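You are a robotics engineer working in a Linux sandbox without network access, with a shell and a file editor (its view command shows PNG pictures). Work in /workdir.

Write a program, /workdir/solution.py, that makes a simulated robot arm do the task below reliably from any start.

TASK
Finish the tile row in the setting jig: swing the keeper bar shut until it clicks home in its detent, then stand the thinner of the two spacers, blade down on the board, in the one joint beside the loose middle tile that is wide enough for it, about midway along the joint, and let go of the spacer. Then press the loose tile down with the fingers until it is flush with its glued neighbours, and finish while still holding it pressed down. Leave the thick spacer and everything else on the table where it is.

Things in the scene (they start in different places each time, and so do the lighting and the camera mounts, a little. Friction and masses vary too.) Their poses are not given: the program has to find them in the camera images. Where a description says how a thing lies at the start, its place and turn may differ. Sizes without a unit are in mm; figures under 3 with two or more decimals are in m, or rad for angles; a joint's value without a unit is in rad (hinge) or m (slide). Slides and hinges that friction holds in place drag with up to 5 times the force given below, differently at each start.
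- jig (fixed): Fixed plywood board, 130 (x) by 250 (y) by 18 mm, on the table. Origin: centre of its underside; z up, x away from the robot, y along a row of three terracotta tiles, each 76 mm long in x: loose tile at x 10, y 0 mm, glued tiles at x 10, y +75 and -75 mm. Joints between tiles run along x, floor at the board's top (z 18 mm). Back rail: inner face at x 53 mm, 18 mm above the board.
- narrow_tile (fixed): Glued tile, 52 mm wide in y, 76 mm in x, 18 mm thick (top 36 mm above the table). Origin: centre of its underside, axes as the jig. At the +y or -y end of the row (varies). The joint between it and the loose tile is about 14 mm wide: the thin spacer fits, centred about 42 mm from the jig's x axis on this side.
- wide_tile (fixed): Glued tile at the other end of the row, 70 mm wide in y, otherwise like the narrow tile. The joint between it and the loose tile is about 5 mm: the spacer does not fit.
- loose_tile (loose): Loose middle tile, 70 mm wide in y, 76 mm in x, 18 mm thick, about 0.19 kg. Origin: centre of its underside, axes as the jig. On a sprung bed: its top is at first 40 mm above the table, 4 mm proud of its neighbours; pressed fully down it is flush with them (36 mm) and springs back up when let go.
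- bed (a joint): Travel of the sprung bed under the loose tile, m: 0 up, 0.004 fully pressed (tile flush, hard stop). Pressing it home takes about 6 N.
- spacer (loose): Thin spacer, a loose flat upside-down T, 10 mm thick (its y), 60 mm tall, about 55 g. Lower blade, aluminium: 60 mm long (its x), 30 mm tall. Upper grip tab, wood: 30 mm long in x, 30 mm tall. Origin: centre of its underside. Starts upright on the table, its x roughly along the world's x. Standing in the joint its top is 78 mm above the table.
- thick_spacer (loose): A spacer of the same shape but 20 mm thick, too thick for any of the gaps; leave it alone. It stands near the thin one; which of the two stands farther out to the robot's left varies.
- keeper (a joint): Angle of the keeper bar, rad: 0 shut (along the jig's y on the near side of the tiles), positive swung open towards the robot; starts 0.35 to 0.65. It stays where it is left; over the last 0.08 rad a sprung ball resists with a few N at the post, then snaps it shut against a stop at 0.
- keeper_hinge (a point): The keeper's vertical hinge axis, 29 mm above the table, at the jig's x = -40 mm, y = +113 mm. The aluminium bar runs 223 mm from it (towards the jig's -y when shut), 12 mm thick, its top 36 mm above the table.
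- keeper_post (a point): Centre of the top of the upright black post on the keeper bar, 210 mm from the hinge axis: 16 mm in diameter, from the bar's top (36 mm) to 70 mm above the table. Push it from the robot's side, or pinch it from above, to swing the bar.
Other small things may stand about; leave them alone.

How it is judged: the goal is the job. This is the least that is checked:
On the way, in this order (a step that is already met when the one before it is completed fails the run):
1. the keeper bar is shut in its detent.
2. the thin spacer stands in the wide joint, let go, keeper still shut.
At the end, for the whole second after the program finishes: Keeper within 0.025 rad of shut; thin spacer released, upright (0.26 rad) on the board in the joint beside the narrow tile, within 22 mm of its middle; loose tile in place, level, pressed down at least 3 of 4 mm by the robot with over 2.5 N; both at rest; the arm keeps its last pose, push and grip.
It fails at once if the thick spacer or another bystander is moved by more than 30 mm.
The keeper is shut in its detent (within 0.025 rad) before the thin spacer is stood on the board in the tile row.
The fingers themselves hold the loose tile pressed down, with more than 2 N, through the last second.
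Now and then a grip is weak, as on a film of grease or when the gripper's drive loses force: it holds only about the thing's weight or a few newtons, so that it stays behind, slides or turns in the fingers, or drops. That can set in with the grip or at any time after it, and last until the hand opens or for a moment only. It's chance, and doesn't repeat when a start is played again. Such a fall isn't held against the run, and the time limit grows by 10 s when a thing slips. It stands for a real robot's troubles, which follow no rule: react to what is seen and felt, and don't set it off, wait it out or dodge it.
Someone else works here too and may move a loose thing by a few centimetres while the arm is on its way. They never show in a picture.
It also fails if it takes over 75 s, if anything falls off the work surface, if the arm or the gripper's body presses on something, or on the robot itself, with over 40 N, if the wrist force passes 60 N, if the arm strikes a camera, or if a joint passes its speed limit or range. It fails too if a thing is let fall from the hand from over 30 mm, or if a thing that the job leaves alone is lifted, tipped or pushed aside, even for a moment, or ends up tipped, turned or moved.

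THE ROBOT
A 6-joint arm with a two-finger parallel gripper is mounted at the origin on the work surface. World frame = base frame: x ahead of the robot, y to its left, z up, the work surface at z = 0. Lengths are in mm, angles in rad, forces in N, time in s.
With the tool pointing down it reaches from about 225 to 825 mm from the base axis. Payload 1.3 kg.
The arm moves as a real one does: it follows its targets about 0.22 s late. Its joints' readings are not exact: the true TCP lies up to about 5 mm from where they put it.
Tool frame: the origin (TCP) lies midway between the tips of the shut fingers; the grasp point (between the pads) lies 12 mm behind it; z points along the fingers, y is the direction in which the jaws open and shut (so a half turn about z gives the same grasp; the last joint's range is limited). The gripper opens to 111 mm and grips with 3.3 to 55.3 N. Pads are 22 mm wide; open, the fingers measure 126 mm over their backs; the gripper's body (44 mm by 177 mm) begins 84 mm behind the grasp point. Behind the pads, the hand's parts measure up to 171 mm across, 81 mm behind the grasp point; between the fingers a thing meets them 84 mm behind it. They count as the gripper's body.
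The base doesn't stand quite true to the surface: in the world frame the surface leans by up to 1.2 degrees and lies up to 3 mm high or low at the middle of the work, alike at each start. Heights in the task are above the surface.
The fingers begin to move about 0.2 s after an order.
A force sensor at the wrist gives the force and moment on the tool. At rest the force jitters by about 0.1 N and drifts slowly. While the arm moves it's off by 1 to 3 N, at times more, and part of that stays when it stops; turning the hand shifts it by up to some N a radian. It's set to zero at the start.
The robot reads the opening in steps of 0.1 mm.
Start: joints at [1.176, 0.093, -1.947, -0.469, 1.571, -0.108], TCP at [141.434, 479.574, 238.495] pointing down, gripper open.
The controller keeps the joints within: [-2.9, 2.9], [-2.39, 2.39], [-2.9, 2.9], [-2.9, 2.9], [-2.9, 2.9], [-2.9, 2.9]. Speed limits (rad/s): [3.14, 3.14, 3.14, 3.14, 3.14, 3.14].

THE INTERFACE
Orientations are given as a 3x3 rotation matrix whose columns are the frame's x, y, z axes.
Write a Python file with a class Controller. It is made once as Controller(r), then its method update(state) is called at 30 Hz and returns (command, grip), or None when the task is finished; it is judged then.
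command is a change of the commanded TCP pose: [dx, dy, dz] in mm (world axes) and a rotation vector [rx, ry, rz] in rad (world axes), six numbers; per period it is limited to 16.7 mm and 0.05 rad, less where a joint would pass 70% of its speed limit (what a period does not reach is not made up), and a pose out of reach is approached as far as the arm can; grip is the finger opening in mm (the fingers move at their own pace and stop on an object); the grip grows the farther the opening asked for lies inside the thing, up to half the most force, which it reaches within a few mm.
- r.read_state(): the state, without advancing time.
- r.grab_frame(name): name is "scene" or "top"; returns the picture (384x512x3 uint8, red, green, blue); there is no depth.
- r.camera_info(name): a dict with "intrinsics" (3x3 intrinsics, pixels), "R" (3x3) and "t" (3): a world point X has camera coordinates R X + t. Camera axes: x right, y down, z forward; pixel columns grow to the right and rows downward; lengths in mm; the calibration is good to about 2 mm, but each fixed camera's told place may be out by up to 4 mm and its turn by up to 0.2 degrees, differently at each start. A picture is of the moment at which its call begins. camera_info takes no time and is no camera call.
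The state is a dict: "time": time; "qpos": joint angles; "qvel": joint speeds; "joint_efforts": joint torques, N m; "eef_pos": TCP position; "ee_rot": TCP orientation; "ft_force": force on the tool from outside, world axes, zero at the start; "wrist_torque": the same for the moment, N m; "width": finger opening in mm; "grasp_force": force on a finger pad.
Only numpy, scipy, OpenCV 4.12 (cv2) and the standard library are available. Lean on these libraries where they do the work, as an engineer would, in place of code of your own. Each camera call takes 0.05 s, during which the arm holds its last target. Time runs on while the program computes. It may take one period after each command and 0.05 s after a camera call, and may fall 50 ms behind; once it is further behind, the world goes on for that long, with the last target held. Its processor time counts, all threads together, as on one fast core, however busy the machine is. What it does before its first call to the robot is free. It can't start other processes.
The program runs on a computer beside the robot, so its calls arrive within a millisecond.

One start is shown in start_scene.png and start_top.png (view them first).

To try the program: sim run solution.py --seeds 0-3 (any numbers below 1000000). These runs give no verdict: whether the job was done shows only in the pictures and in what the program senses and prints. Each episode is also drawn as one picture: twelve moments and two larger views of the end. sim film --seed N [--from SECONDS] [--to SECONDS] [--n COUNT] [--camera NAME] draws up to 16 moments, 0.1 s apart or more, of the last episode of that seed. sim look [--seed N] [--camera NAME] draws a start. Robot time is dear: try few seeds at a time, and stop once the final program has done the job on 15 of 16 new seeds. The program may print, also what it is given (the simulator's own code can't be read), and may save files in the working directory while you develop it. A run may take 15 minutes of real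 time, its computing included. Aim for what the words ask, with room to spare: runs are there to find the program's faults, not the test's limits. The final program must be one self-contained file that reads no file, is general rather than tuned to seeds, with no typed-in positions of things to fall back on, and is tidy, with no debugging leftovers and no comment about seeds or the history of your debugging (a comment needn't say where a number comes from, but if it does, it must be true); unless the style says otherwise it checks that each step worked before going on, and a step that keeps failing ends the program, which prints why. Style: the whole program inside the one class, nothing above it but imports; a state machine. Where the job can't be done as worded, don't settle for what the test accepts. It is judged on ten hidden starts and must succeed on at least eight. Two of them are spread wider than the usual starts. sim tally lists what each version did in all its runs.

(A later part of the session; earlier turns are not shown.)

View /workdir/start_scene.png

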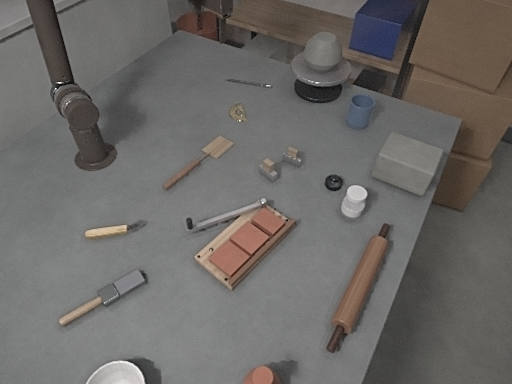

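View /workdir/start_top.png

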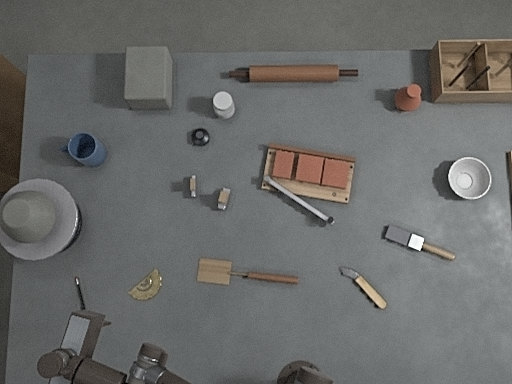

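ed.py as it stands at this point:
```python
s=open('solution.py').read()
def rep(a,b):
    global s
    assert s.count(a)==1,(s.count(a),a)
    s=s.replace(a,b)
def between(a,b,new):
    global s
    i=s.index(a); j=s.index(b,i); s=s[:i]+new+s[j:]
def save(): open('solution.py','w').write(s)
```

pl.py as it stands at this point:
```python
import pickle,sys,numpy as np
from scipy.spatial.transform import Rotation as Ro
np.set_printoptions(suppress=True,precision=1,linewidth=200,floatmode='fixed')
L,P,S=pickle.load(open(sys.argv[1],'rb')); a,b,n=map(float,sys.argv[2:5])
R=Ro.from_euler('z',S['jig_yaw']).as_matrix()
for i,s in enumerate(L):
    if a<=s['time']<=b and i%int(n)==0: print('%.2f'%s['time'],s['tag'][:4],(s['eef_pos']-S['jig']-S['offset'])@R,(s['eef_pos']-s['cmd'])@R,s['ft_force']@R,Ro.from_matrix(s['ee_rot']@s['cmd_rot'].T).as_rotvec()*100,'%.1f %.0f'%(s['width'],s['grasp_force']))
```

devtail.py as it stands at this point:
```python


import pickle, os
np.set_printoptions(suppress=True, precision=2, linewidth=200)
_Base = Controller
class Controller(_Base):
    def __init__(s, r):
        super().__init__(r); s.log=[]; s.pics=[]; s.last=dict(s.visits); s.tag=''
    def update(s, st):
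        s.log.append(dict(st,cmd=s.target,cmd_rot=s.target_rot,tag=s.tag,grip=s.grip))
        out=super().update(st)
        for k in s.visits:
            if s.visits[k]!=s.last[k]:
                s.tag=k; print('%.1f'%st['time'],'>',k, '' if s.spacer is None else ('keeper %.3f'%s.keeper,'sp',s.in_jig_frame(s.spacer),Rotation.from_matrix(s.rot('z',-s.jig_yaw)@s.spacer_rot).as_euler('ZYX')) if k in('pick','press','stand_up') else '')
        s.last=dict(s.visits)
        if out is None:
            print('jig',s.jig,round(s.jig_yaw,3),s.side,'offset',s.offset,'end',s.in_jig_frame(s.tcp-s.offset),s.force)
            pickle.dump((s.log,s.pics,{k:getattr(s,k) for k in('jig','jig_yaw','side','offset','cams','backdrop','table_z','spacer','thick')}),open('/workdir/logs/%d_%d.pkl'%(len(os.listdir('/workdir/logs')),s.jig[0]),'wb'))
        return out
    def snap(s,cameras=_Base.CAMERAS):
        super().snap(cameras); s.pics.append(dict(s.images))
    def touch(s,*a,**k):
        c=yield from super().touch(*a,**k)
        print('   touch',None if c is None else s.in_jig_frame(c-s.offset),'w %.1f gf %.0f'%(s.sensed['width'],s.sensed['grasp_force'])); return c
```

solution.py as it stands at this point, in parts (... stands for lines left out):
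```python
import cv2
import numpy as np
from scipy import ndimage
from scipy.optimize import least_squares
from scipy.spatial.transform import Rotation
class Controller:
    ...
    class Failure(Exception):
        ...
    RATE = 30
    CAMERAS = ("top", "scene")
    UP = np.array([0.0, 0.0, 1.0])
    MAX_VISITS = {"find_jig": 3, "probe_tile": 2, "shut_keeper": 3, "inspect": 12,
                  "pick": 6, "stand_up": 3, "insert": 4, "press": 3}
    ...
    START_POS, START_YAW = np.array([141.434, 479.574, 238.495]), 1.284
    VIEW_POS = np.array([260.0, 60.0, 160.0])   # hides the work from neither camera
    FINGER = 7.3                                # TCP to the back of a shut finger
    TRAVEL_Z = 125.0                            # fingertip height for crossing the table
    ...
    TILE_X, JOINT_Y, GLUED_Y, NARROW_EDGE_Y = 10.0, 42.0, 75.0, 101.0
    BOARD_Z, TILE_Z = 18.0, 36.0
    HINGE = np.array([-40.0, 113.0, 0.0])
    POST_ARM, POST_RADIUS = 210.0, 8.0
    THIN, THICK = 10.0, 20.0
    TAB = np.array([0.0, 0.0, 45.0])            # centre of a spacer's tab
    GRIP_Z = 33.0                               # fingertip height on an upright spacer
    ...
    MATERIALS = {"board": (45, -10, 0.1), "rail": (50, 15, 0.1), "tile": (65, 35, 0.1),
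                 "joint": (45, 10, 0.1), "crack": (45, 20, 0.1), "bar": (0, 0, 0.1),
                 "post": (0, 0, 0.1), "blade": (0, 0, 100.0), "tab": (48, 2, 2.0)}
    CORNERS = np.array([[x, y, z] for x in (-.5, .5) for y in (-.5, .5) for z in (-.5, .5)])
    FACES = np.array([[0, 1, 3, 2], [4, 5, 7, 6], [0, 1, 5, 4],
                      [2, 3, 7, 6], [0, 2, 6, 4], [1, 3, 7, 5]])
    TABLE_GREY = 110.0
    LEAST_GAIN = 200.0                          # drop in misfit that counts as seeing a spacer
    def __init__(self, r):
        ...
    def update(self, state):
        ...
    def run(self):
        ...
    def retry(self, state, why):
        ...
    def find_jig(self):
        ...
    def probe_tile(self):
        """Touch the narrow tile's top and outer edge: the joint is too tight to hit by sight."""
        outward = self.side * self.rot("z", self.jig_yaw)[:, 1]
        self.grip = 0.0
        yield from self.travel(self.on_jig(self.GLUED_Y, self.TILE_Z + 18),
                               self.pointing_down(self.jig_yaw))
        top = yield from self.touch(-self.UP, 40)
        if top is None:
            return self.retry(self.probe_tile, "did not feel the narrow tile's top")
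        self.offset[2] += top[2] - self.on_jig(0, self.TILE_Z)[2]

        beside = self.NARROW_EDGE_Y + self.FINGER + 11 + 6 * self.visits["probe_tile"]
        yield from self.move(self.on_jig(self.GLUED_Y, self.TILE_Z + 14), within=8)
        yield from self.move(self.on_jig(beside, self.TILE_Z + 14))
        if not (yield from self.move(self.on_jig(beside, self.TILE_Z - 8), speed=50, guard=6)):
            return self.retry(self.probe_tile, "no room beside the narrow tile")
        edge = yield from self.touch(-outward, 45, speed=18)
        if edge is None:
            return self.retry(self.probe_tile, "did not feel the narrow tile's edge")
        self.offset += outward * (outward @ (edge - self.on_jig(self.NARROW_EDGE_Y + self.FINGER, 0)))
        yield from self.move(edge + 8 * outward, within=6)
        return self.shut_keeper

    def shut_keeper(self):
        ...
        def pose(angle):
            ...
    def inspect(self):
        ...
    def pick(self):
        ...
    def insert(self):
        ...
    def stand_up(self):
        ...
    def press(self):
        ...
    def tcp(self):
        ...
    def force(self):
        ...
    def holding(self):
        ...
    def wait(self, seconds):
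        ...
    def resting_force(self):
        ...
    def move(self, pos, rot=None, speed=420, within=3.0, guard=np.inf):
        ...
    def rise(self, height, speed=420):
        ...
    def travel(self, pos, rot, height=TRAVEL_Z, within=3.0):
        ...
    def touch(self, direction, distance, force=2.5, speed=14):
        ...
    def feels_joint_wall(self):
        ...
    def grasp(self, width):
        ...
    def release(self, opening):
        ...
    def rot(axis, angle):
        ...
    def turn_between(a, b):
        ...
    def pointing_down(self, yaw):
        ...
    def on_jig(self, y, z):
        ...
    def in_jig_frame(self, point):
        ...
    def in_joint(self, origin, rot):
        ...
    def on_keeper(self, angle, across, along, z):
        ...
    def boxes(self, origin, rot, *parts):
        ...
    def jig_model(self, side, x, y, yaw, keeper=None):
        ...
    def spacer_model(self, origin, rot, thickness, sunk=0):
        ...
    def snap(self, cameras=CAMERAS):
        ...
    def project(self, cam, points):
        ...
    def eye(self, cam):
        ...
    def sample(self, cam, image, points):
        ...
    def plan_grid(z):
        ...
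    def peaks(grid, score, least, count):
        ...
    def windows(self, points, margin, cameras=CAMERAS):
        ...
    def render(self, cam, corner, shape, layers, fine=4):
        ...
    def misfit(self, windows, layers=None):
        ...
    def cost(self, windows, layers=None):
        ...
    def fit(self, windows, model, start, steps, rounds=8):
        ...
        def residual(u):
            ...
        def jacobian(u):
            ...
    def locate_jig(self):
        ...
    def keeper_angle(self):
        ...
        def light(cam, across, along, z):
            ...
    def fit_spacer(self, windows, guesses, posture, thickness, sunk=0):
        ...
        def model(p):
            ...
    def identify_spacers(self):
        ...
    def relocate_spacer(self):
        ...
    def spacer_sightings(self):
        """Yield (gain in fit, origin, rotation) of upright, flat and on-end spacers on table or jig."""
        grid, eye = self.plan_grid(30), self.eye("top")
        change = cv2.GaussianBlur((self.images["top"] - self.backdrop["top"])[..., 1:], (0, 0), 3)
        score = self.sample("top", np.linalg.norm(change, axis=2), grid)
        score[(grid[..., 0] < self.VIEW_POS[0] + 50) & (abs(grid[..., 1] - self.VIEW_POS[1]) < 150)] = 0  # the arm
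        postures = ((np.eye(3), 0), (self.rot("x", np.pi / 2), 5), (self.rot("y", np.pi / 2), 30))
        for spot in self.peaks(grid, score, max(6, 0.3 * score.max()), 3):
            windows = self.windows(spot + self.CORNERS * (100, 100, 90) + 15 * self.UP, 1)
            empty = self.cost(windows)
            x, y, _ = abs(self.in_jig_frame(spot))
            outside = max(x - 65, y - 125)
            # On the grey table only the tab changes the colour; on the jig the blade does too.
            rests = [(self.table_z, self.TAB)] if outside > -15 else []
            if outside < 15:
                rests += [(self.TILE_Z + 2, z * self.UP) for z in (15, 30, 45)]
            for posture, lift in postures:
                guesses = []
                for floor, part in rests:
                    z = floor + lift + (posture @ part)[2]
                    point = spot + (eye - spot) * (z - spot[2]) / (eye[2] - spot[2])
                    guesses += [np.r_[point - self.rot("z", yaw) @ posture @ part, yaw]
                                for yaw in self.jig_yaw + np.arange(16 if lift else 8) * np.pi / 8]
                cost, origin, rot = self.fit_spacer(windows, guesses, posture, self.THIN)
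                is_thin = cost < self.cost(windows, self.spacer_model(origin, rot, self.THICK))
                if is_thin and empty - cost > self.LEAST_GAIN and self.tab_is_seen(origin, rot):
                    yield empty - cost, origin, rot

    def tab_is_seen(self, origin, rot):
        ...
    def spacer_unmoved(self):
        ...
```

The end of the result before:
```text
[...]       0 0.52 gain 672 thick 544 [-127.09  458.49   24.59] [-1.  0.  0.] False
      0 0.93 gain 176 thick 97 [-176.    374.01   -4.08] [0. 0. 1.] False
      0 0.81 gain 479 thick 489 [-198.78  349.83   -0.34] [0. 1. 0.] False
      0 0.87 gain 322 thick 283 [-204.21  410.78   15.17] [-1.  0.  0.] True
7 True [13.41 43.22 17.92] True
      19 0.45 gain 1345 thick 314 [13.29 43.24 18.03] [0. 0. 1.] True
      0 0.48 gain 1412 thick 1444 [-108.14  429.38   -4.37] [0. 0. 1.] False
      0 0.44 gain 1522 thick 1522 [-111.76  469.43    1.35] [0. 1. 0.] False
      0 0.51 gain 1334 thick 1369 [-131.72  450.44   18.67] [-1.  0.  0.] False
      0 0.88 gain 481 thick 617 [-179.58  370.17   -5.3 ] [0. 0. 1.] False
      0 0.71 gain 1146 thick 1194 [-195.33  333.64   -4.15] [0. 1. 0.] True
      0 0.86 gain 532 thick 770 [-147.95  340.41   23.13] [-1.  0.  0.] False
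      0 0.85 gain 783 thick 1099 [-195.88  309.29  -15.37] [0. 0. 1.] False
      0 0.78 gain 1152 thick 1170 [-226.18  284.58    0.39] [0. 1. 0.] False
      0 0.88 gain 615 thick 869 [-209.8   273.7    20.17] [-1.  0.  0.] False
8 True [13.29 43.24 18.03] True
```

```bash
cd /workdir; python3 - <<'E'
from ed import *
rep("if is_thin and empty - cost > self.LEAST_GAIN and self.tab_is_seen(origin, rot):","if is_thin and empty - cost > max(self.LEAST_GAIN, empty / 4) and self.tab_is_seen(origin, rot):")
save()
t=open('devtail.py').read()
t=t.replace("        out=super().update(st)\n","        out=super().update(st)\n        if st['time']>s.LIMIT: out=None\n").replace("class Controller(_Base):\n","class Controller(_Base):\n    LIMIT=73\n")
open('devtail.py','w').write(t)
E
cat solution.py devtail.py > dev.py; sim run dev.py --seeds 2-3;  sim run dev.py --seeds 7
```

```text
seed 2: ran (48.05 s, 1.22 s of it while the program computed)
  peaks (forces smoothed over 0.04 s; joint_speed as a share of its limit): {'wrist_N': 22.17, 'joint_speed': 0.55}; upsets: ['spacer was moved 19 mm at 20.5 s']
  printed:
    0.0 > find_jig 
    0.7 > probe_tile 
       touch [ 11.79 -74.94  39.3 ] w 0.4 gf 16
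       touch [   9.22 -110.24   25.64] w 0.4 gf 2
    10.5 > shut_keeper 
    16.4 > inspect 
    19.1 > pick ('keeper -0.010', 'sp', array([-171.32,  397.86,   -3.36]), array([-0.34,  0.  ,  0.  ]))
    21.8 s: the spacer is no longer seen where it stood
    21.8 > inspect 
    24.1 > pick ('keeper -0.010', 'sp', array([-154.08,  391.85,   -4.  ]), array([2.81, 0.  , 0.  ]))
    29.3 > insert 
       touch [ 10.85 -42.15  48.76] w 9.8 gf 28
    37.9 > inspect 
    40.4 > press ('keeper -0.010', 'sp', array([ 15.07, -40.42,  20.01]), array([0.03, 0.  , 0.  ]))
    Done: keeper shut, spacer in the joint, tile held down.
    jig [608.89 -98.94   0.  ] -0.163 -1 offset [-8.25 -0.61  3.3 ] end [14.96 -0.26 35.08] [-8.84  1.09 17.46]
seed 3: ran (42.91 s, 0.97 s of it while the program computed)
  peaks (forces smoothed over 0.04 s; joint_speed as a share of its limit): {'wrist_N': 21.92, 'joint_speed': 0.49}; upsets: ['spacer was moved 25 mm at 2.1 s']
  printed:
    0.0 > find_jig 
    0.6 > probe_tile 
       touch [ 11.08 -75.13  38.77] w 0.4 gf 0
       touch [   9.18 -108.45   27.1 ] w 0.4 gf 2
    10.5 > shut_keeper 
    16.8 > inspect 
    19.7 > pick ('keeper -0.015', 'sp', array([-108.74,  219.05,   -2.66]), array([-0.91,  0.  ,  0.  ]))
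    24.7 > insert 
       touch [ 11.04 -42.29  52.03] w 9.8 gf 28
    32.5 > inspect 
    35.2 > press ('keeper -0.015', 'sp', array([ 13.36, -40.56,  20.91]), array([0.03, 0.  , 0.  ]))
    Done: keeper shut, spacer in the joint, tile held down.
    jig [666.18 -44.01   0.  ] 0.033 -1 offset [-4.5  -0.3   2.77] end [13.59 -0.49 34.97] [-9.87 -0.04 16.68]
seed 2 drawn, picture: /workdir/pics/film_19_2.png
seed 3 drawn, picture: /workdir/pics/film_19_3.png
2 run
seed 7: ran (41.38 s, 0.85 s of it while the program computed)
  peaks (forces smoothed over 0.04 s; joint_speed as a share of its limit): {'wrist_N': 21.99, 'joint_speed': 0.48}
  printed:
    0.0 > find_jig 
    0.6 > probe_tile 
       touch [11.64 75.69 35.2 ] w 0.4 gf 15
       touch [  7.18 106.21  28.09] w 0.4 gf 2
    10.7 > shut_keeper 
    17.1 > inspect 
    19.9 > pick ('keeper -0.005', 'sp', array([-185.76,  185.58,    1.14]), array([0., 0., 0.]))
    24.8 > insert 
       touch [11.11 42.08 56.88] w 9.8 gf 28
    31.7 > inspect 
    34.2 > press ('keeper -0.005', 'sp', array([12.2 , 44.76, 18.8 ]), array([0.01, 0.  , 0.  ]))
    Done: keeper shut, spacer in the joint, tile held down.
    jig [610.    91.44   0.  ] -0.106 1 offset [-4.16 -1.66 -0.8 ] end [13.86  0.77 36.85] [-9.77 -2.88 17.57]
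seed 7 drawn, picture: /workdir/pics/film_20_7.png
1 run
```

View /workdir/pics/film_20_7.png

```bash
cd /workdir; ls logs; python3 pl.py logs/4_* 36.3 43 3; echo;  python3 pl.py logs/2_* 43.5 49 3; echo; python3 pl.py logs/2_* 8.5 11 2; python3 pl.py logs/4_* 9 11 2
```

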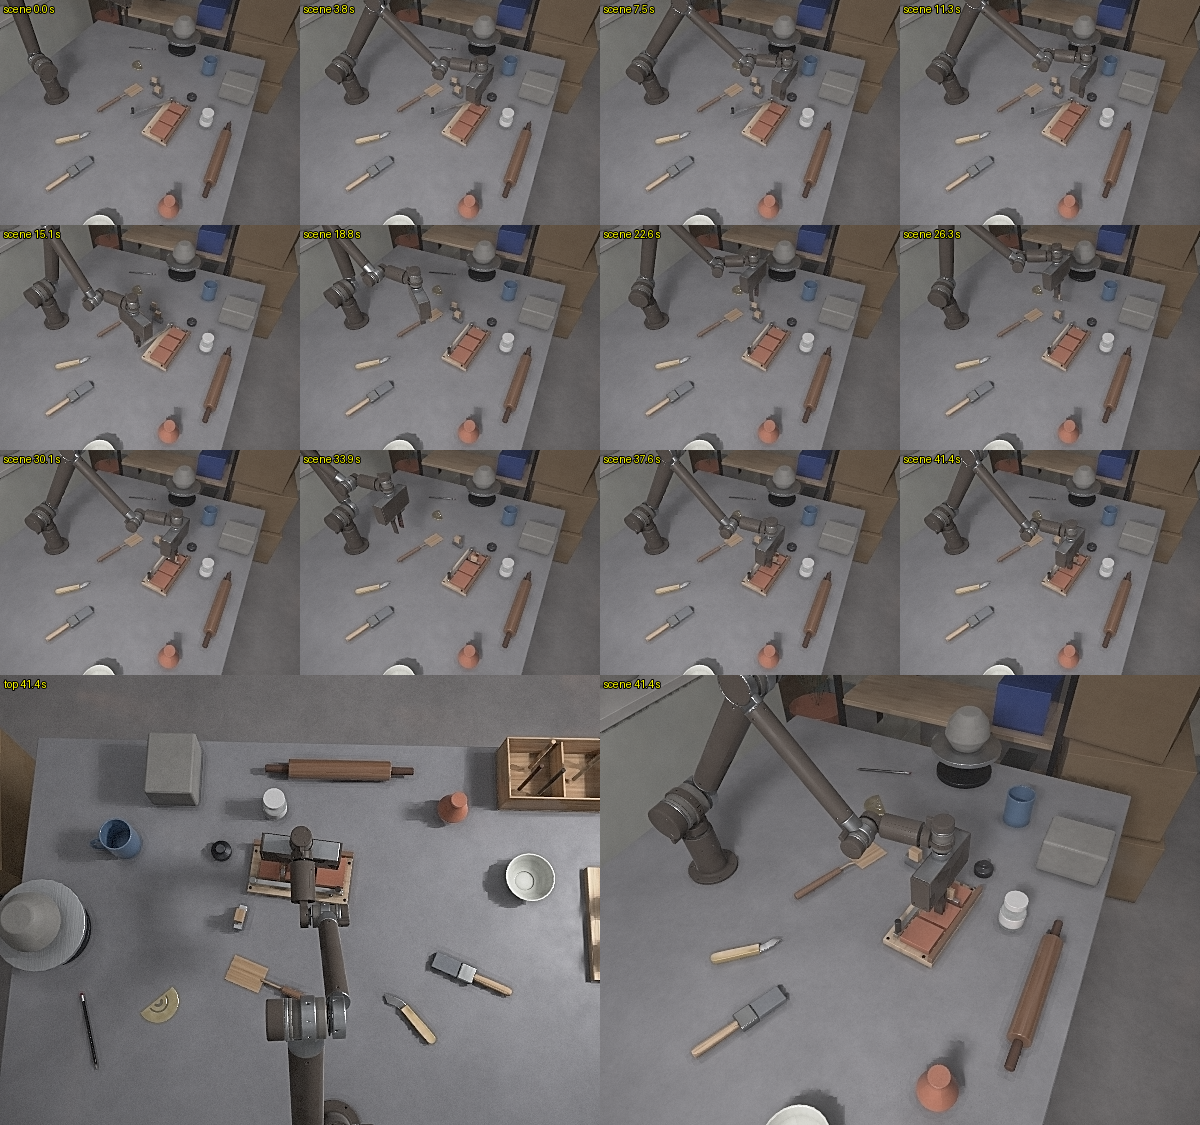

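```text
1_571.pkl
2_666.pkl
3_608.pkl
4_609.pkl
exp.pkl
36.35 pres [  6.0  -3.6 123.8] [-4.0 -3.6  1.3] [-0.4 -1.8 -0.5] [-0.1  0.4 -0.3] 0.4 0
36.45 pres [  8.3  -2.1 123.8] [-1.7 -2.1 13.7] [-0.3 -2.2  0.8] [-0.1  0.2 -0.2] 0.4 0
36.55 pres [  9.5  -0.9 118.9] [-0.5 -0.9 28.0] [-0.2 -2.0  0.3] [-0.0  0.2 -0.1] 0.4 0
36.65 pres [ 13.6   0.2 110.7] [ 3.6  0.2 39.9] [-0.8 -2.5  0.7] [ 0.0 -0.9 -0.0] 0.4 0
36.75 pres [13.3  0.4 93.2] [ 3.3  0.4 37.6] [-0.8 -3.1  0.1] [-0.0 -0.5  0.0] 0.4 0
36.85 pres [13.0  0.4 75.7] [ 3.0  0.4 25.7] [-1.4 -2.2  0.1] [-0.0 -0.4  0.0] 0.4 0
36.95 pres [12.4  0.2 62.4] [ 2.4  0.2 12.4] [-0.0 -1.1 -0.3] [-0.0 -0.2  0.0] 0.4 0
37.05 pres [11.8  0.2 55.8] [1.8 0.2 5.8] [ 0.1 -2.4 -0.0] [-0.0 -0.2  0.0] 0.4 0
37.15 pres [11.4  0.1 52.9] [1.4 0.1 2.9] [ 0.3 -2.2  0.0] [-0.0 -0.2  0.0] 0.4 0
37.25 pres [11.0  0.1 51.6] [1.0 0.1 1.6] [-0.1 -2.1  0.1] [-0.0 -0.2  0.0] 0.4 0
37.35 pres [10.6  0.1 51.0] [0.6 0.1 1.0] [ 0.1 -2.0  0.2] [-0.0 -0.1  0.0] 0.4 0
37.45 pres [10.4  0.0 50.6] [0.4 0.0 1.3] [-0.3 -2.2  0.1] [-0.0 -0.1 -0.0] 0.4 0
37.55 pres [10.3  0.0 50.2] [0.3 0.0 1.9] [-0.2 -2.1  0.0] [-0.0 -0.1 -0.0] 0.4 0
37.65 pres [10.2 -0.0 49.4] [ 0.2 -0.0  2.0] [-0.4 -2.1  0.1] [-0.0 -0.0  0.0] 0.4 0
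37.75 pres [10.1 -0.0 48.4] [ 0.1 -0.0  2.1] [ 0.2 -1.8  0.1] [-0.0 -0.0 -0.0] 0.4 0
37.85 pres [10.0 -0.0 47.4] [ 0.0 -0.0  2.1] [-0.2 -2.2  0.0] [-0.0 -0.0  0.0] 0.4 0
37.95 pres [10.0 -0.0 46.4] [ 0.0 -0.0  2.1] [-0.2 -2.0 -0.1] [-0.0  0.0 -0.0] 0.4 0
38.05 pres [10.0 -0.0 45.4] [ 0.0 -0.0  2.1] [-0.2 -2.3  0.0] [ 0.0  0.0 -0.0] 0.4 0
38.15 pres [10.0  0.0 44.4] [-0.0  0.0  2.1] [-0.2 -1.7  0.2] [0.0 0.0 0.0] 0.4 0
38.25 pres [10.0 -0.0 43.4] [ 0.0 -0.0  2.1] [-0.3 -2.0  0.2] [ 0.0  0.0 -0.0] 0.4 0
38.35 pres [10.0  0.0 42.4] [0.0 0.0 2.1] [-0.1 -1.9  0.4] [ 0.0 -0.0 -0.0] 0.4 0
38.45 pres [10.0  0.0 41.4] [0.0 0.0 2.1] [-0.4 -2.2  0.2] [ 0.0 -0.0 -0.0] 0.4 0
38.55 pres [10.0  0.0 40.8] [0.0 0.0 2.5] [-1.8 -2.6  2.0] [-0.0 -0.0 -0.0] 0.4 1
38.65 pres [10.1  0.0 39.9] [0.1 0.0 2.6] [-2.0 -2.5  2.9] [ 0.0 -0.1 -0.1] 0.4 1
38.75 pres [10.1  0.0 39.0] [0.1 0.0 2.7] [-2.4 -2.7  3.8] [-0.0 -0.1 -0.2] 0.4 2
38.85 pres [10.1  0.0 38.1] [0.1 0.0 2.7] [-3.5 -2.7  4.9] [-0.0 -0.1 -0.3] 0.4 2
38.95 pres [10.1  0.0 37.1] [0.1 0.0 2.8] [-4.4 -2.4  5.3] [-0.0 -0.1 -0.3] 0.4 3
39.05 pres [10.6  0.1 36.9] [0.6 0.1 3.6] [-5.1 -3.0  7.7] [-0.0 -0.3 -0.6] 0.4 4
39.15 pres [11.2  0.2 36.9] [1.2 0.2 4.6] [-6.2 -2.9 10.3] [-0.0 -0.5 -0.6] 0.4 5
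39.25 pres [11.8  0.4 36.9] [1.8 0.4 5.6] [-6.9 -3.4 11.9] [-0.0 -0.8 -0.7] 0.4 6
39.35 pres [12.5  0.5 36.9] [2.5 0.5 6.5] [-8.0 -3.4 13.7] [-0.0 -1.0 -0.7] 0.4 7
39.45 pres [13.0  0.6 36.9] [3.0 0.6 6.9] [-8.5 -3.6 15.5] [-0.0 -1.2 -0.7] 0.4 8
39.55 pres [13.5  0.7 36.8] [3.5 0.7 6.8] [-9.1 -3.8 16.7] [-0.0 -1.4 -0.7] 0.4 8
39.65 pres [13.7  0.7 36.9] [3.7 0.7 6.9] [-9.4 -3.9 17.4] [-0.0 -1.5 -0.7] 0.4 9
39.75 pres [13.8  0.8 36.9] [3.8 0.8 6.9] [-9.4 -4.0 17.5] [ 0.0 -1.5 -0.7] 0.4 9
39.85 pres [13.8  0.8 36.8] [3.8 0.8 6.8] [-9.4 -4.0 17.5] [ 0.0 -1.6 -0.7] 0.4 9
39.95 pres [13.9  0.8 36.9] [3.9 0.8 6.9] [-9.4 -3.9 17.7] [ 0.0 -1.6 -0.7] 0.4 9
40.05 pres [13.8  0.8 36.8] [3.8 0.8 6.8] [-9.4 -3.9 17.6] [-0.0 -1.6 -0.7] 0.4 9


8.50 prob [  14.8 -126.5   29.3] [ 0.3 -1.3  1.3] [ 0.1 -1.3 -0.3] [-0.1 -0.1 -0.1] 0.4 0
8.57 prob [  14.7 -126.4   28.9] [ 0.2 -1.2  0.9] [ 0.2 -1.1 -0.5] [-0.1 -0.1 -0.1] 0.4 0
8.63 prob [  14.5 -126.4   28.6] [ 0.0 -1.8  0.6] [ 0.1 -1.0 -0.6] [-0.1 -0.1 -0.1] 0.4 0
8.70 prob [  14.5 -126.2   28.4] [-0.0 -2.9  0.4] [ 0.1 -1.1 -0.4] [-0.1 -0.1 -0.1] 0.4 0
8.77 prob [  14.4 -125.8   28.3] [-0.1 -3.7  0.3] [-0.0 -1.0 -0.4] [-0.1 -0.0 -0.1] 0.4 0
8.83 prob [  14.4 -124.8   28.0] [-0.1 -3.9  0.0] [-0.2 -1.0 -0.1] [-0.0 -0.0  0.0] 0.4 0
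8.90 prob [  14.4 -123.5   27.6] [-0.1 -3.8 -0.4] [ 0.2 -1.4 -0.6] [0.0 0.1 0.1] 0.4 0
8.97 prob [  14.3 -122.3   27.3] [-0.2 -3.7 -0.7] [ 0.6 -1.3 -0.6] [0.0 0.1 0.1] 0.4 0
9.03 prob [  14.3 -121.0   26.9] [-0.2 -3.6 -1.1] [ 0.5 -0.8 -0.5] [0.0 0.1 0.1] 0.4 0
9.10 prob [  14.2 -119.7   26.5] [-0.3 -3.5 -1.5] [ 0.6 -1.0 -0.4] [0.1 0.2 0.1] 0.4 0
9.17 prob [  14.1 -118.4   26.1] [-0.4 -3.5 -1.9] [ 0.3 -1.2  0.0] [0.1 0.3 0.0] 0.4 0
9.23 prob [  14.0 -117.2   25.7] [-0.5 -3.5 -2.3] [ 0.1 -1.1 -0.4] [0.1 0.3 0.0] 0.4 0
9.30 prob [  13.9 -116.0   25.3] [-0.6 -3.4 -2.7] [-0.2 -1.4  0.1] [0.1 0.4 0.0] 0.4 0
9.37 prob [  13.8 -114.8   25.0] [-0.7 -3.4 -3.0] [-0.3 -1.1 -0.3] [0.1 0.4 0.0] 0.4 0
9.43 prob [  13.7 -113.6   24.6] [-0.8 -3.4 -3.4] [-0.3 -1.2 -0.2] [0.1 0.5 0.0] 0.4 0
9.50 prob [  13.6 -112.4   24.3] [-0.9 -3.4 -3.7] [ 0.3 -1.7  0.2] [0.2 0.5 0.0] 0.4 0
9.57 prob [  13.4 -111.1   24.0] [-1.1 -3.4 -4.0] [ 0.3 -1.7 -0.0] [0.2 0.6 0.0] 0.4 0
9.63 prob [  13.6 -110.0   24.7] [-0.9 -3.4 -3.3] [-0.1 -1.2 -0.2] [0.1 0.5 0.0] 0.4 0
9.70 prob [  14.1 -109.0   25.9] [-0.4 -3.6 -2.1] [-0.0 -1.5 -0.1] [0.1 0.3 0.0] 0.4 0
9.77 prob [  14.1 -108.4   26.6] [-0.4 -4.2 -1.4] [ 0.3 -2.5 -0.2] [-0.1  0.2 -0.1] 0.4 0
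9.83 prob [  13.9 -108.3   26.8] [-0.6 -5.4 -1.2] [ 1.0 -3.1 -1.5] [-0.2  0.2 -1.1] 0.4 1
9.90 prob [  13.7 -108.3   27.1] [-0.8 -6.5 -0.9] [ 1.8 -4.3 -2.3] [-0.5  0.2 -1.0] 0.4 1
9.97 prob [  13.6 -108.3   27.2] [-0.9  0.0 -0.8] [ 2.4 -5.3 -3.2] [-0.6  0.2 -1.0] 0.4 2
10.03 prob [  13.5 -108.3   27.3] [-0.8  2.0 -0.4] [ 2.6 -5.6 -3.4] [-0.8  0.2 -0.9] 0.4 2
10.10 prob [  13.5 -108.2   27.3] [-0.4  6.1  0.0] [ 3.0 -5.5 -3.6] [-0.7  0.2 -0.7] 0.4 2
10.17 prob [  13.5 -108.3   27.3] [-0.1  8.0  0.2] [ 3.0 -5.4 -3.5] [-0.7  0.2 -0.4] 0.4 2
10.23 prob [  13.5 -108.3   27.4] [-0.2  8.0  0.3] [ 1.1 -3.9 -1.8] [-0.1  0.0 -0.1] 0.4 1
10.30 prob [  13.5 -108.3   27.4] [-0.2  8.0  0.3] [ 0.5 -2.6 -0.9] [ 0.3 -0.1  0.2] 0.4 0
10.37 prob [  13.4 -108.5   27.5] [-0.3  7.8  0.4] [-0.5 -0.9 -0.7] [ 0.6 -0.1  0.4] 0.4 0
10.43 prob [  13.6 -109.5   27.8] [-0.1  6.8  0.7] [-0.7 -1.1 -0.9] [ 0.6 -0.1  0.4] 0.4 0
10.50 shut [  14.0 -111.4   28.7] [0.4 4.9 1.0] [-0.6 -1.2  0.3] [ 0.3 -0.3  0.3] 0.4 0
10.57 shut [  14.3 -112.8   29.3] [ 0.6  3.5 -3.3] [ 0.1 -0.9 -0.3] [ 0.2 -0.3  0.3] 0.4 0
10.63 shut [  14.1 -113.8   29.4] [  0.4   2.5 -12.2] [-0.1 -1.1 -0.6] [ 0.2 -0.2  0.2] 0.4 0
10.70 shut [  13.3 -114.3   29.2] [ -0.4   2.0 -24.4] [ 0.8 -1.4 -0.8] [0.3 0.2 0.1] 0.4 0
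10.77 shut [  11.5 -114.5   31.3] [ -2.2   1.8 -35.6] [-0.3 -1.1 -2.3] [0.4 0.9 0.1] 0.4 0
10.83 shut [  11.9 -115.0   39.7] [ -1.8   1.3 -40.1] [-0.8 -0.2 -1.3] [0.4 0.8 0.0] 0.4 0
10.90 shut [  13.3 -115.7   52.2] [ -0.4   0.6 -38.3] [-0.4 -1.6 -0.6] [ 0.2  0.4 -0.0] 0.4 0
10.97 shut [  14.0 -116.1   64.5] [  0.3   0.2 -33.0] [ 0.2 -1.3 -0.2] [ 0.1  0.1 -0.0] 0.4 0
9.05 prob [ 12.6 116.2  24.0] [-1.4  3.8 -4.0] [-0.2 -1.7 -0.4] [-0.2  0.6  0.1] 0.4 0
9.12 prob [ 13.1 114.9  25.1] [-0.8  3.8 -2.9] [ 0.0 -1.9 -0.6] [-0.1  0.4  0.0] 0.4 0
9.18 prob [ 13.5 113.7  26.1] [-0.4  3.7 -1.9] [ 0.1 -1.8 -0.2] [-0.1  0.2  0.0] 0.4 0
9.25 prob [ 13.7 112.5  26.8] [-0.3  3.7 -1.2] [-0.3 -1.9 -0.5] [-0.1  0.2  0.0] 0.4 0
9.32 prob [ 13.8 111.2  27.2] [-0.1  3.6 -0.8] [-0.3 -2.2 -0.1] [-0.0  0.1 -0.0] 0.4 0
9.38 prob [ 13.9 110.0  27.5] [-0.1  3.7 -0.5] [-0.4 -1.9 -0.0] [-0.0  0.1 -0.0] 0.4 0
9.45 prob [ 13.9 108.9  27.7] [-0.0  3.7 -0.3] [-0.8 -2.1 -0.1] [-0.0  0.0 -0.0] 0.4 0
9.52 prob [ 13.7 108.6  27.9] [-0.3  4.6 -0.1] [-0.5 -1.9  0.1] [ 0.4  0.1 -0.0] 0.4 0
9.58 prob [ 13.3 108.5  28.0] [-0.6  5.7 -0.0] [-0.3 -1.4 -0.0] [0.9 0.2 0.0] 0.4 0
9.65 prob [ 13.2 108.4  28.1] [-0.8  6.8  0.1] [ 0.2 -0.3 -0.6] [ 1.3  0.2 -0.0] 0.4 1
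9.72 prob [ 13.0 108.4  28.2] [-0.9  8.0  0.2] [ 1.3 -0.2 -0.8] [1.1 0.1 0.3] 0.4 1
9.78 prob [ 12.2 108.4  28.4] [-1.8  9.2  0.4] [ 0.1 -1.4 -0.3] [ 0.4 -0.0  0.7] 0.4 0
9.85 prob [ 11.0 108.4  28.0] [-2.9 10.4 -0.0] [ 0.2 -1.8  0.4] [0.4 0.1 0.9] 0.4 1
9.92 prob [ 11.1 108.3  28.1] [-2.8 11.5  0.1] [ 0.2  1.7 -0.1] [ 1.2  0.2 -0.2] 0.4 2
9.98 prob [ 11.1 108.3  28.2] [-2.7 -0.6  0.2] [ 1.9  3.9 -3.0] [ 1.5  0.2 -0.0] 0.4 3
10.05 prob [ 11.1 108.3  28.2] [-1.4 -4.0  0.1] [ 1.2  3.8 -1.5] [ 1.4  0.2 -0.1] 0.4 3
10.12 prob [ 11.1 108.3  28.1] [-0.2 -7.5  0.1] [ 2.3  3.0 -2.9] [ 1.3  0.1 -0.4] 0.4 3
10.18 prob [ 11.0 108.3  28.2] [-0.1 -8.0  0.1] [ 1.2  0.8 -2.0] [ 0.5 -0.0 -0.6] 0.4 1
10.25 prob [ 10.9 108.3  28.4] [-0.2 -8.0  0.3] [-0.3 -1.3 -0.8] [-0.3  0.0 -0.7] 0.4 0
10.32 prob [ 11.5 108.6  29.1] [ 0.4 -7.7  1.0] [-0.6 -1.9 -0.6] [-0.6 -0.1 -0.8] 0.4 0
10.38 prob [ 12.6 109.6  30.3] [ 1.5 -6.7  2.2] [-0.5 -2.4  0.3] [-0.5 -0.4 -0.8] 0.4 0
10.45 prob [ 13.1 110.2  30.8] [ 2.0 -6.1  2.7] [-0.2 -2.0  0.1] [-0.4 -0.4 -0.9] 0.4 0
10.52 prob [ 13.6 110.4  31.2] [ 2.5 -5.9  3.1] [-0.3 -1.9  0.1] [-0.2 -0.5 -0.9] 0.4 0
10.58 prob [ 14.2 110.1  31.4] [ 3.1 -6.2  3.4] [-0.5 -1.8  0.5] [-0.1 -0.5 -1.0] 0.4 0
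10.65 prob [ 14.8 108.6  30.9] [ 3.7 -7.7  2.8] [-0.4 -2.6  1.0] [-1.2 -0.7 -0.9] 0.4 0
10.72 prob [ 13.0 112.3  29.8] [ 1.9 -4.0  1.7] [-1.3 -1.7  0.2] [-0.1 -0.3 -0.7] 0.4 0
10.78 shut [ 11.7 115.2  29.2] [ 0.5 -1.1 -1.4] [-0.7 -1.7  0.2] [ 0.5 -0.0 -0.4] 0.4 0
10.85 shut [ 11.1 115.6  28.7] [-0.1 -0.7 -8.7] [-0.6 -1.8  0.3] [ 0.2  0.0 -0.2] 0.4 0
10.92 shut [ 10.8 116.0  28.8] [ -0.3  -0.3 -19.2] [-0.0 -1.8  0.1] [ 0.1  0.3 -0.2] 0.4 0
10.98 shut [  9.5 115.6  28.6] [ -1.6  -0.7 -32.1] [ 0.7 -1.5 -1.0] [-0.1  1.0 -0.1] 0.4 0
```

```bash
cd /workdir; python3 - <<'E'
from ed import *
rep('self.FINGER + 11 + 6 * self.visits','self.FINGER + 7 + 7 * self.visits')
rep("self.TILE_Z - 8), speed=50","self.TILE_Z - 7), speed=50")
save()
E
cat > droptail.py <<'E'

_B2=Controller
class Controller(_B2):
    dropped=False
    def update(s,st):
        out=super().update(st)
        if out is not None and s.tag=='insert' and s.visits['insert']==1:
            j=s.on_jig(42,0); f=np.linalg.norm((s.tcp-j)[:2])/np.linalg.norm((s.spacer-j)[:2])
            if f<FRAC and not s.dropped: s.dropped=st['time']
            if s.dropped and st['time']<s.dropped+.4: return out[0],13.
        return out
E
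(cat solution.py devtail.py droptail.py; echo FRAC=0.85) > drop.py; sim run drop.py --seeds 6;  sim run drop.py --seeds 10
```

```text
seed 6: ran (74.41 s, 1.51 s of it while the program computed)
  peaks (forces smoothed over 0.04 s; joint_speed as a share of its limit): {'wrist_N': 19.85, 'joint_speed': 0.54}
  printed:
    0.0 > find_jig 
    0.6 > probe_tile 
       touch [ 11.71 -75.74  39.3 ] w 0.4 gf 17
       touch [   8.98 -110.48   26.13] w 0.4 gf 2
    10.0 > shut_keeper 
    16.6 > inspect 
    19.4 > pick ('keeper 0.005', 'sp', array([-182.  ,  532.62,   -1.29]), array([0., 0., 0.]))
    24.7 > insert 
    29.1 s: the spacer slipped out of the fingers
    29.1 > inspect 
    30.9 s: the spacer has fallen over
    30.9 > stand_up ('keeper 0.005', 'sp', array([-134.65,  362.66,    4.38]), array([0.  , 0.  , 1.57]))
       touch [-134.08  322.77    7.33] w 56.0 gf 1
    40.9 s: no firm grip on the fallen spacer
    40.9 > inspect 
    43.9 s: the spacer has fallen over
    43.9 > stand_up ('keeper 0.005', 'sp', array([-135.8 ,  363.37,    4.33]), array([-0.02,  0.  ,  1.57]))
       touch [-136.28  323.32    2.87] w 56.0 gf 1
       touch [11.09 73.28 80.29] w 29.8 gf 26
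    57.8 > pick ('keeper 0.005', 'sp', array([10., 75., 36.]), array([ 0.,  0., -0.]))
    63.5 > insert 
       touch [ 10.75 -42.38  52.4 ] w 9.8 gf 28
    69.9 > inspect 
    72.3 > press ('keeper -0.000', 'sp', array([  6.49, -41.41,  21.7 ]), array([-0.02,  0.  ,  0.  ]))
    jig [ 577.67 -100.86    0.  ] -0.048 -1 offset [-2.88 -2.05  3.3 ] end [-322.3   147.64  156.71] [ 1.68 -2.62  0.14]
seed 6 drawn, picture: /workdir/pics/film_21_6.png
1 run
seed 10: ran (74.43 s, 3.13 s of it while the program computed)
  peaks (forces smoothed over 0.04 s; joint_speed as a share of its limit): {'wrist_N': 20.36, 'joint_speed': 0.56}
  printed:
    0.0 > find_jig 
    0.8 > probe_tile 
       touch [12.04 75.01 38.61] w 0.4 gf 14
       touch [  9.72 102.55  27.82] w 0.4 gf 2
    11.6 > shut_keeper 
    17.7 > inspect 
    20.5 > pick ('keeper -0.005', 'sp', array([-255.03,  600.26,   -0.51]), array([-0.32,  0.  ,  0.  ]))
    26.0 > insert 
    30.4 s: the spacer slipped out of the fingers
    30.4 > inspect 
    32.5 s: the spacer has fallen over
    32.5 > stand_up ('keeper -0.005', 'sp', array([-191.47,  446.65,    3.96]), array([-0.29,  0.  ,  1.57]))
       touch [-203.06  407.82    1.44] w 56.0 gf 3
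       touch [ 10.32 -78.38  82.02] w 29.9 gf 26
    46.2 > pick ('keeper -0.005', 'sp', array([ 10., -75.,  36.]), array([-0.,  0., -0.]))
    53.8 s: no firm grip on the spacer
    53.8 > inspect 
    56.6 s: the thin spacer is not to be seen
    56.6 > inspect 
    57.4 s: the thin spacer is not to be seen
    57.4 > inspect 
    58.1 > pick ('keeper -0.010', 'sp', array([  6.37, -72.58,  37.05]), array([0.07, 0.  , 0.  ]))
    61.4 s: the spacer is no longer seen where it stood
    61.4 > inspect 
    63.8 > pick ('keeper -0.010', 'sp', array([  6.31, -72.57,  37.35]), array([0.07, 0.  , 0.  ]))
    69.4 > insert 
    jig [ 669.65 -176.03    0.  ] -0.141 1 offset [-4.06 -5.23  2.61] end [ 9.97 42.03 73.18] [ 1.72  0.68 -0.45]
seed 10 drawn, picture: /workdir/pics/film_22_10.png
1 run
```

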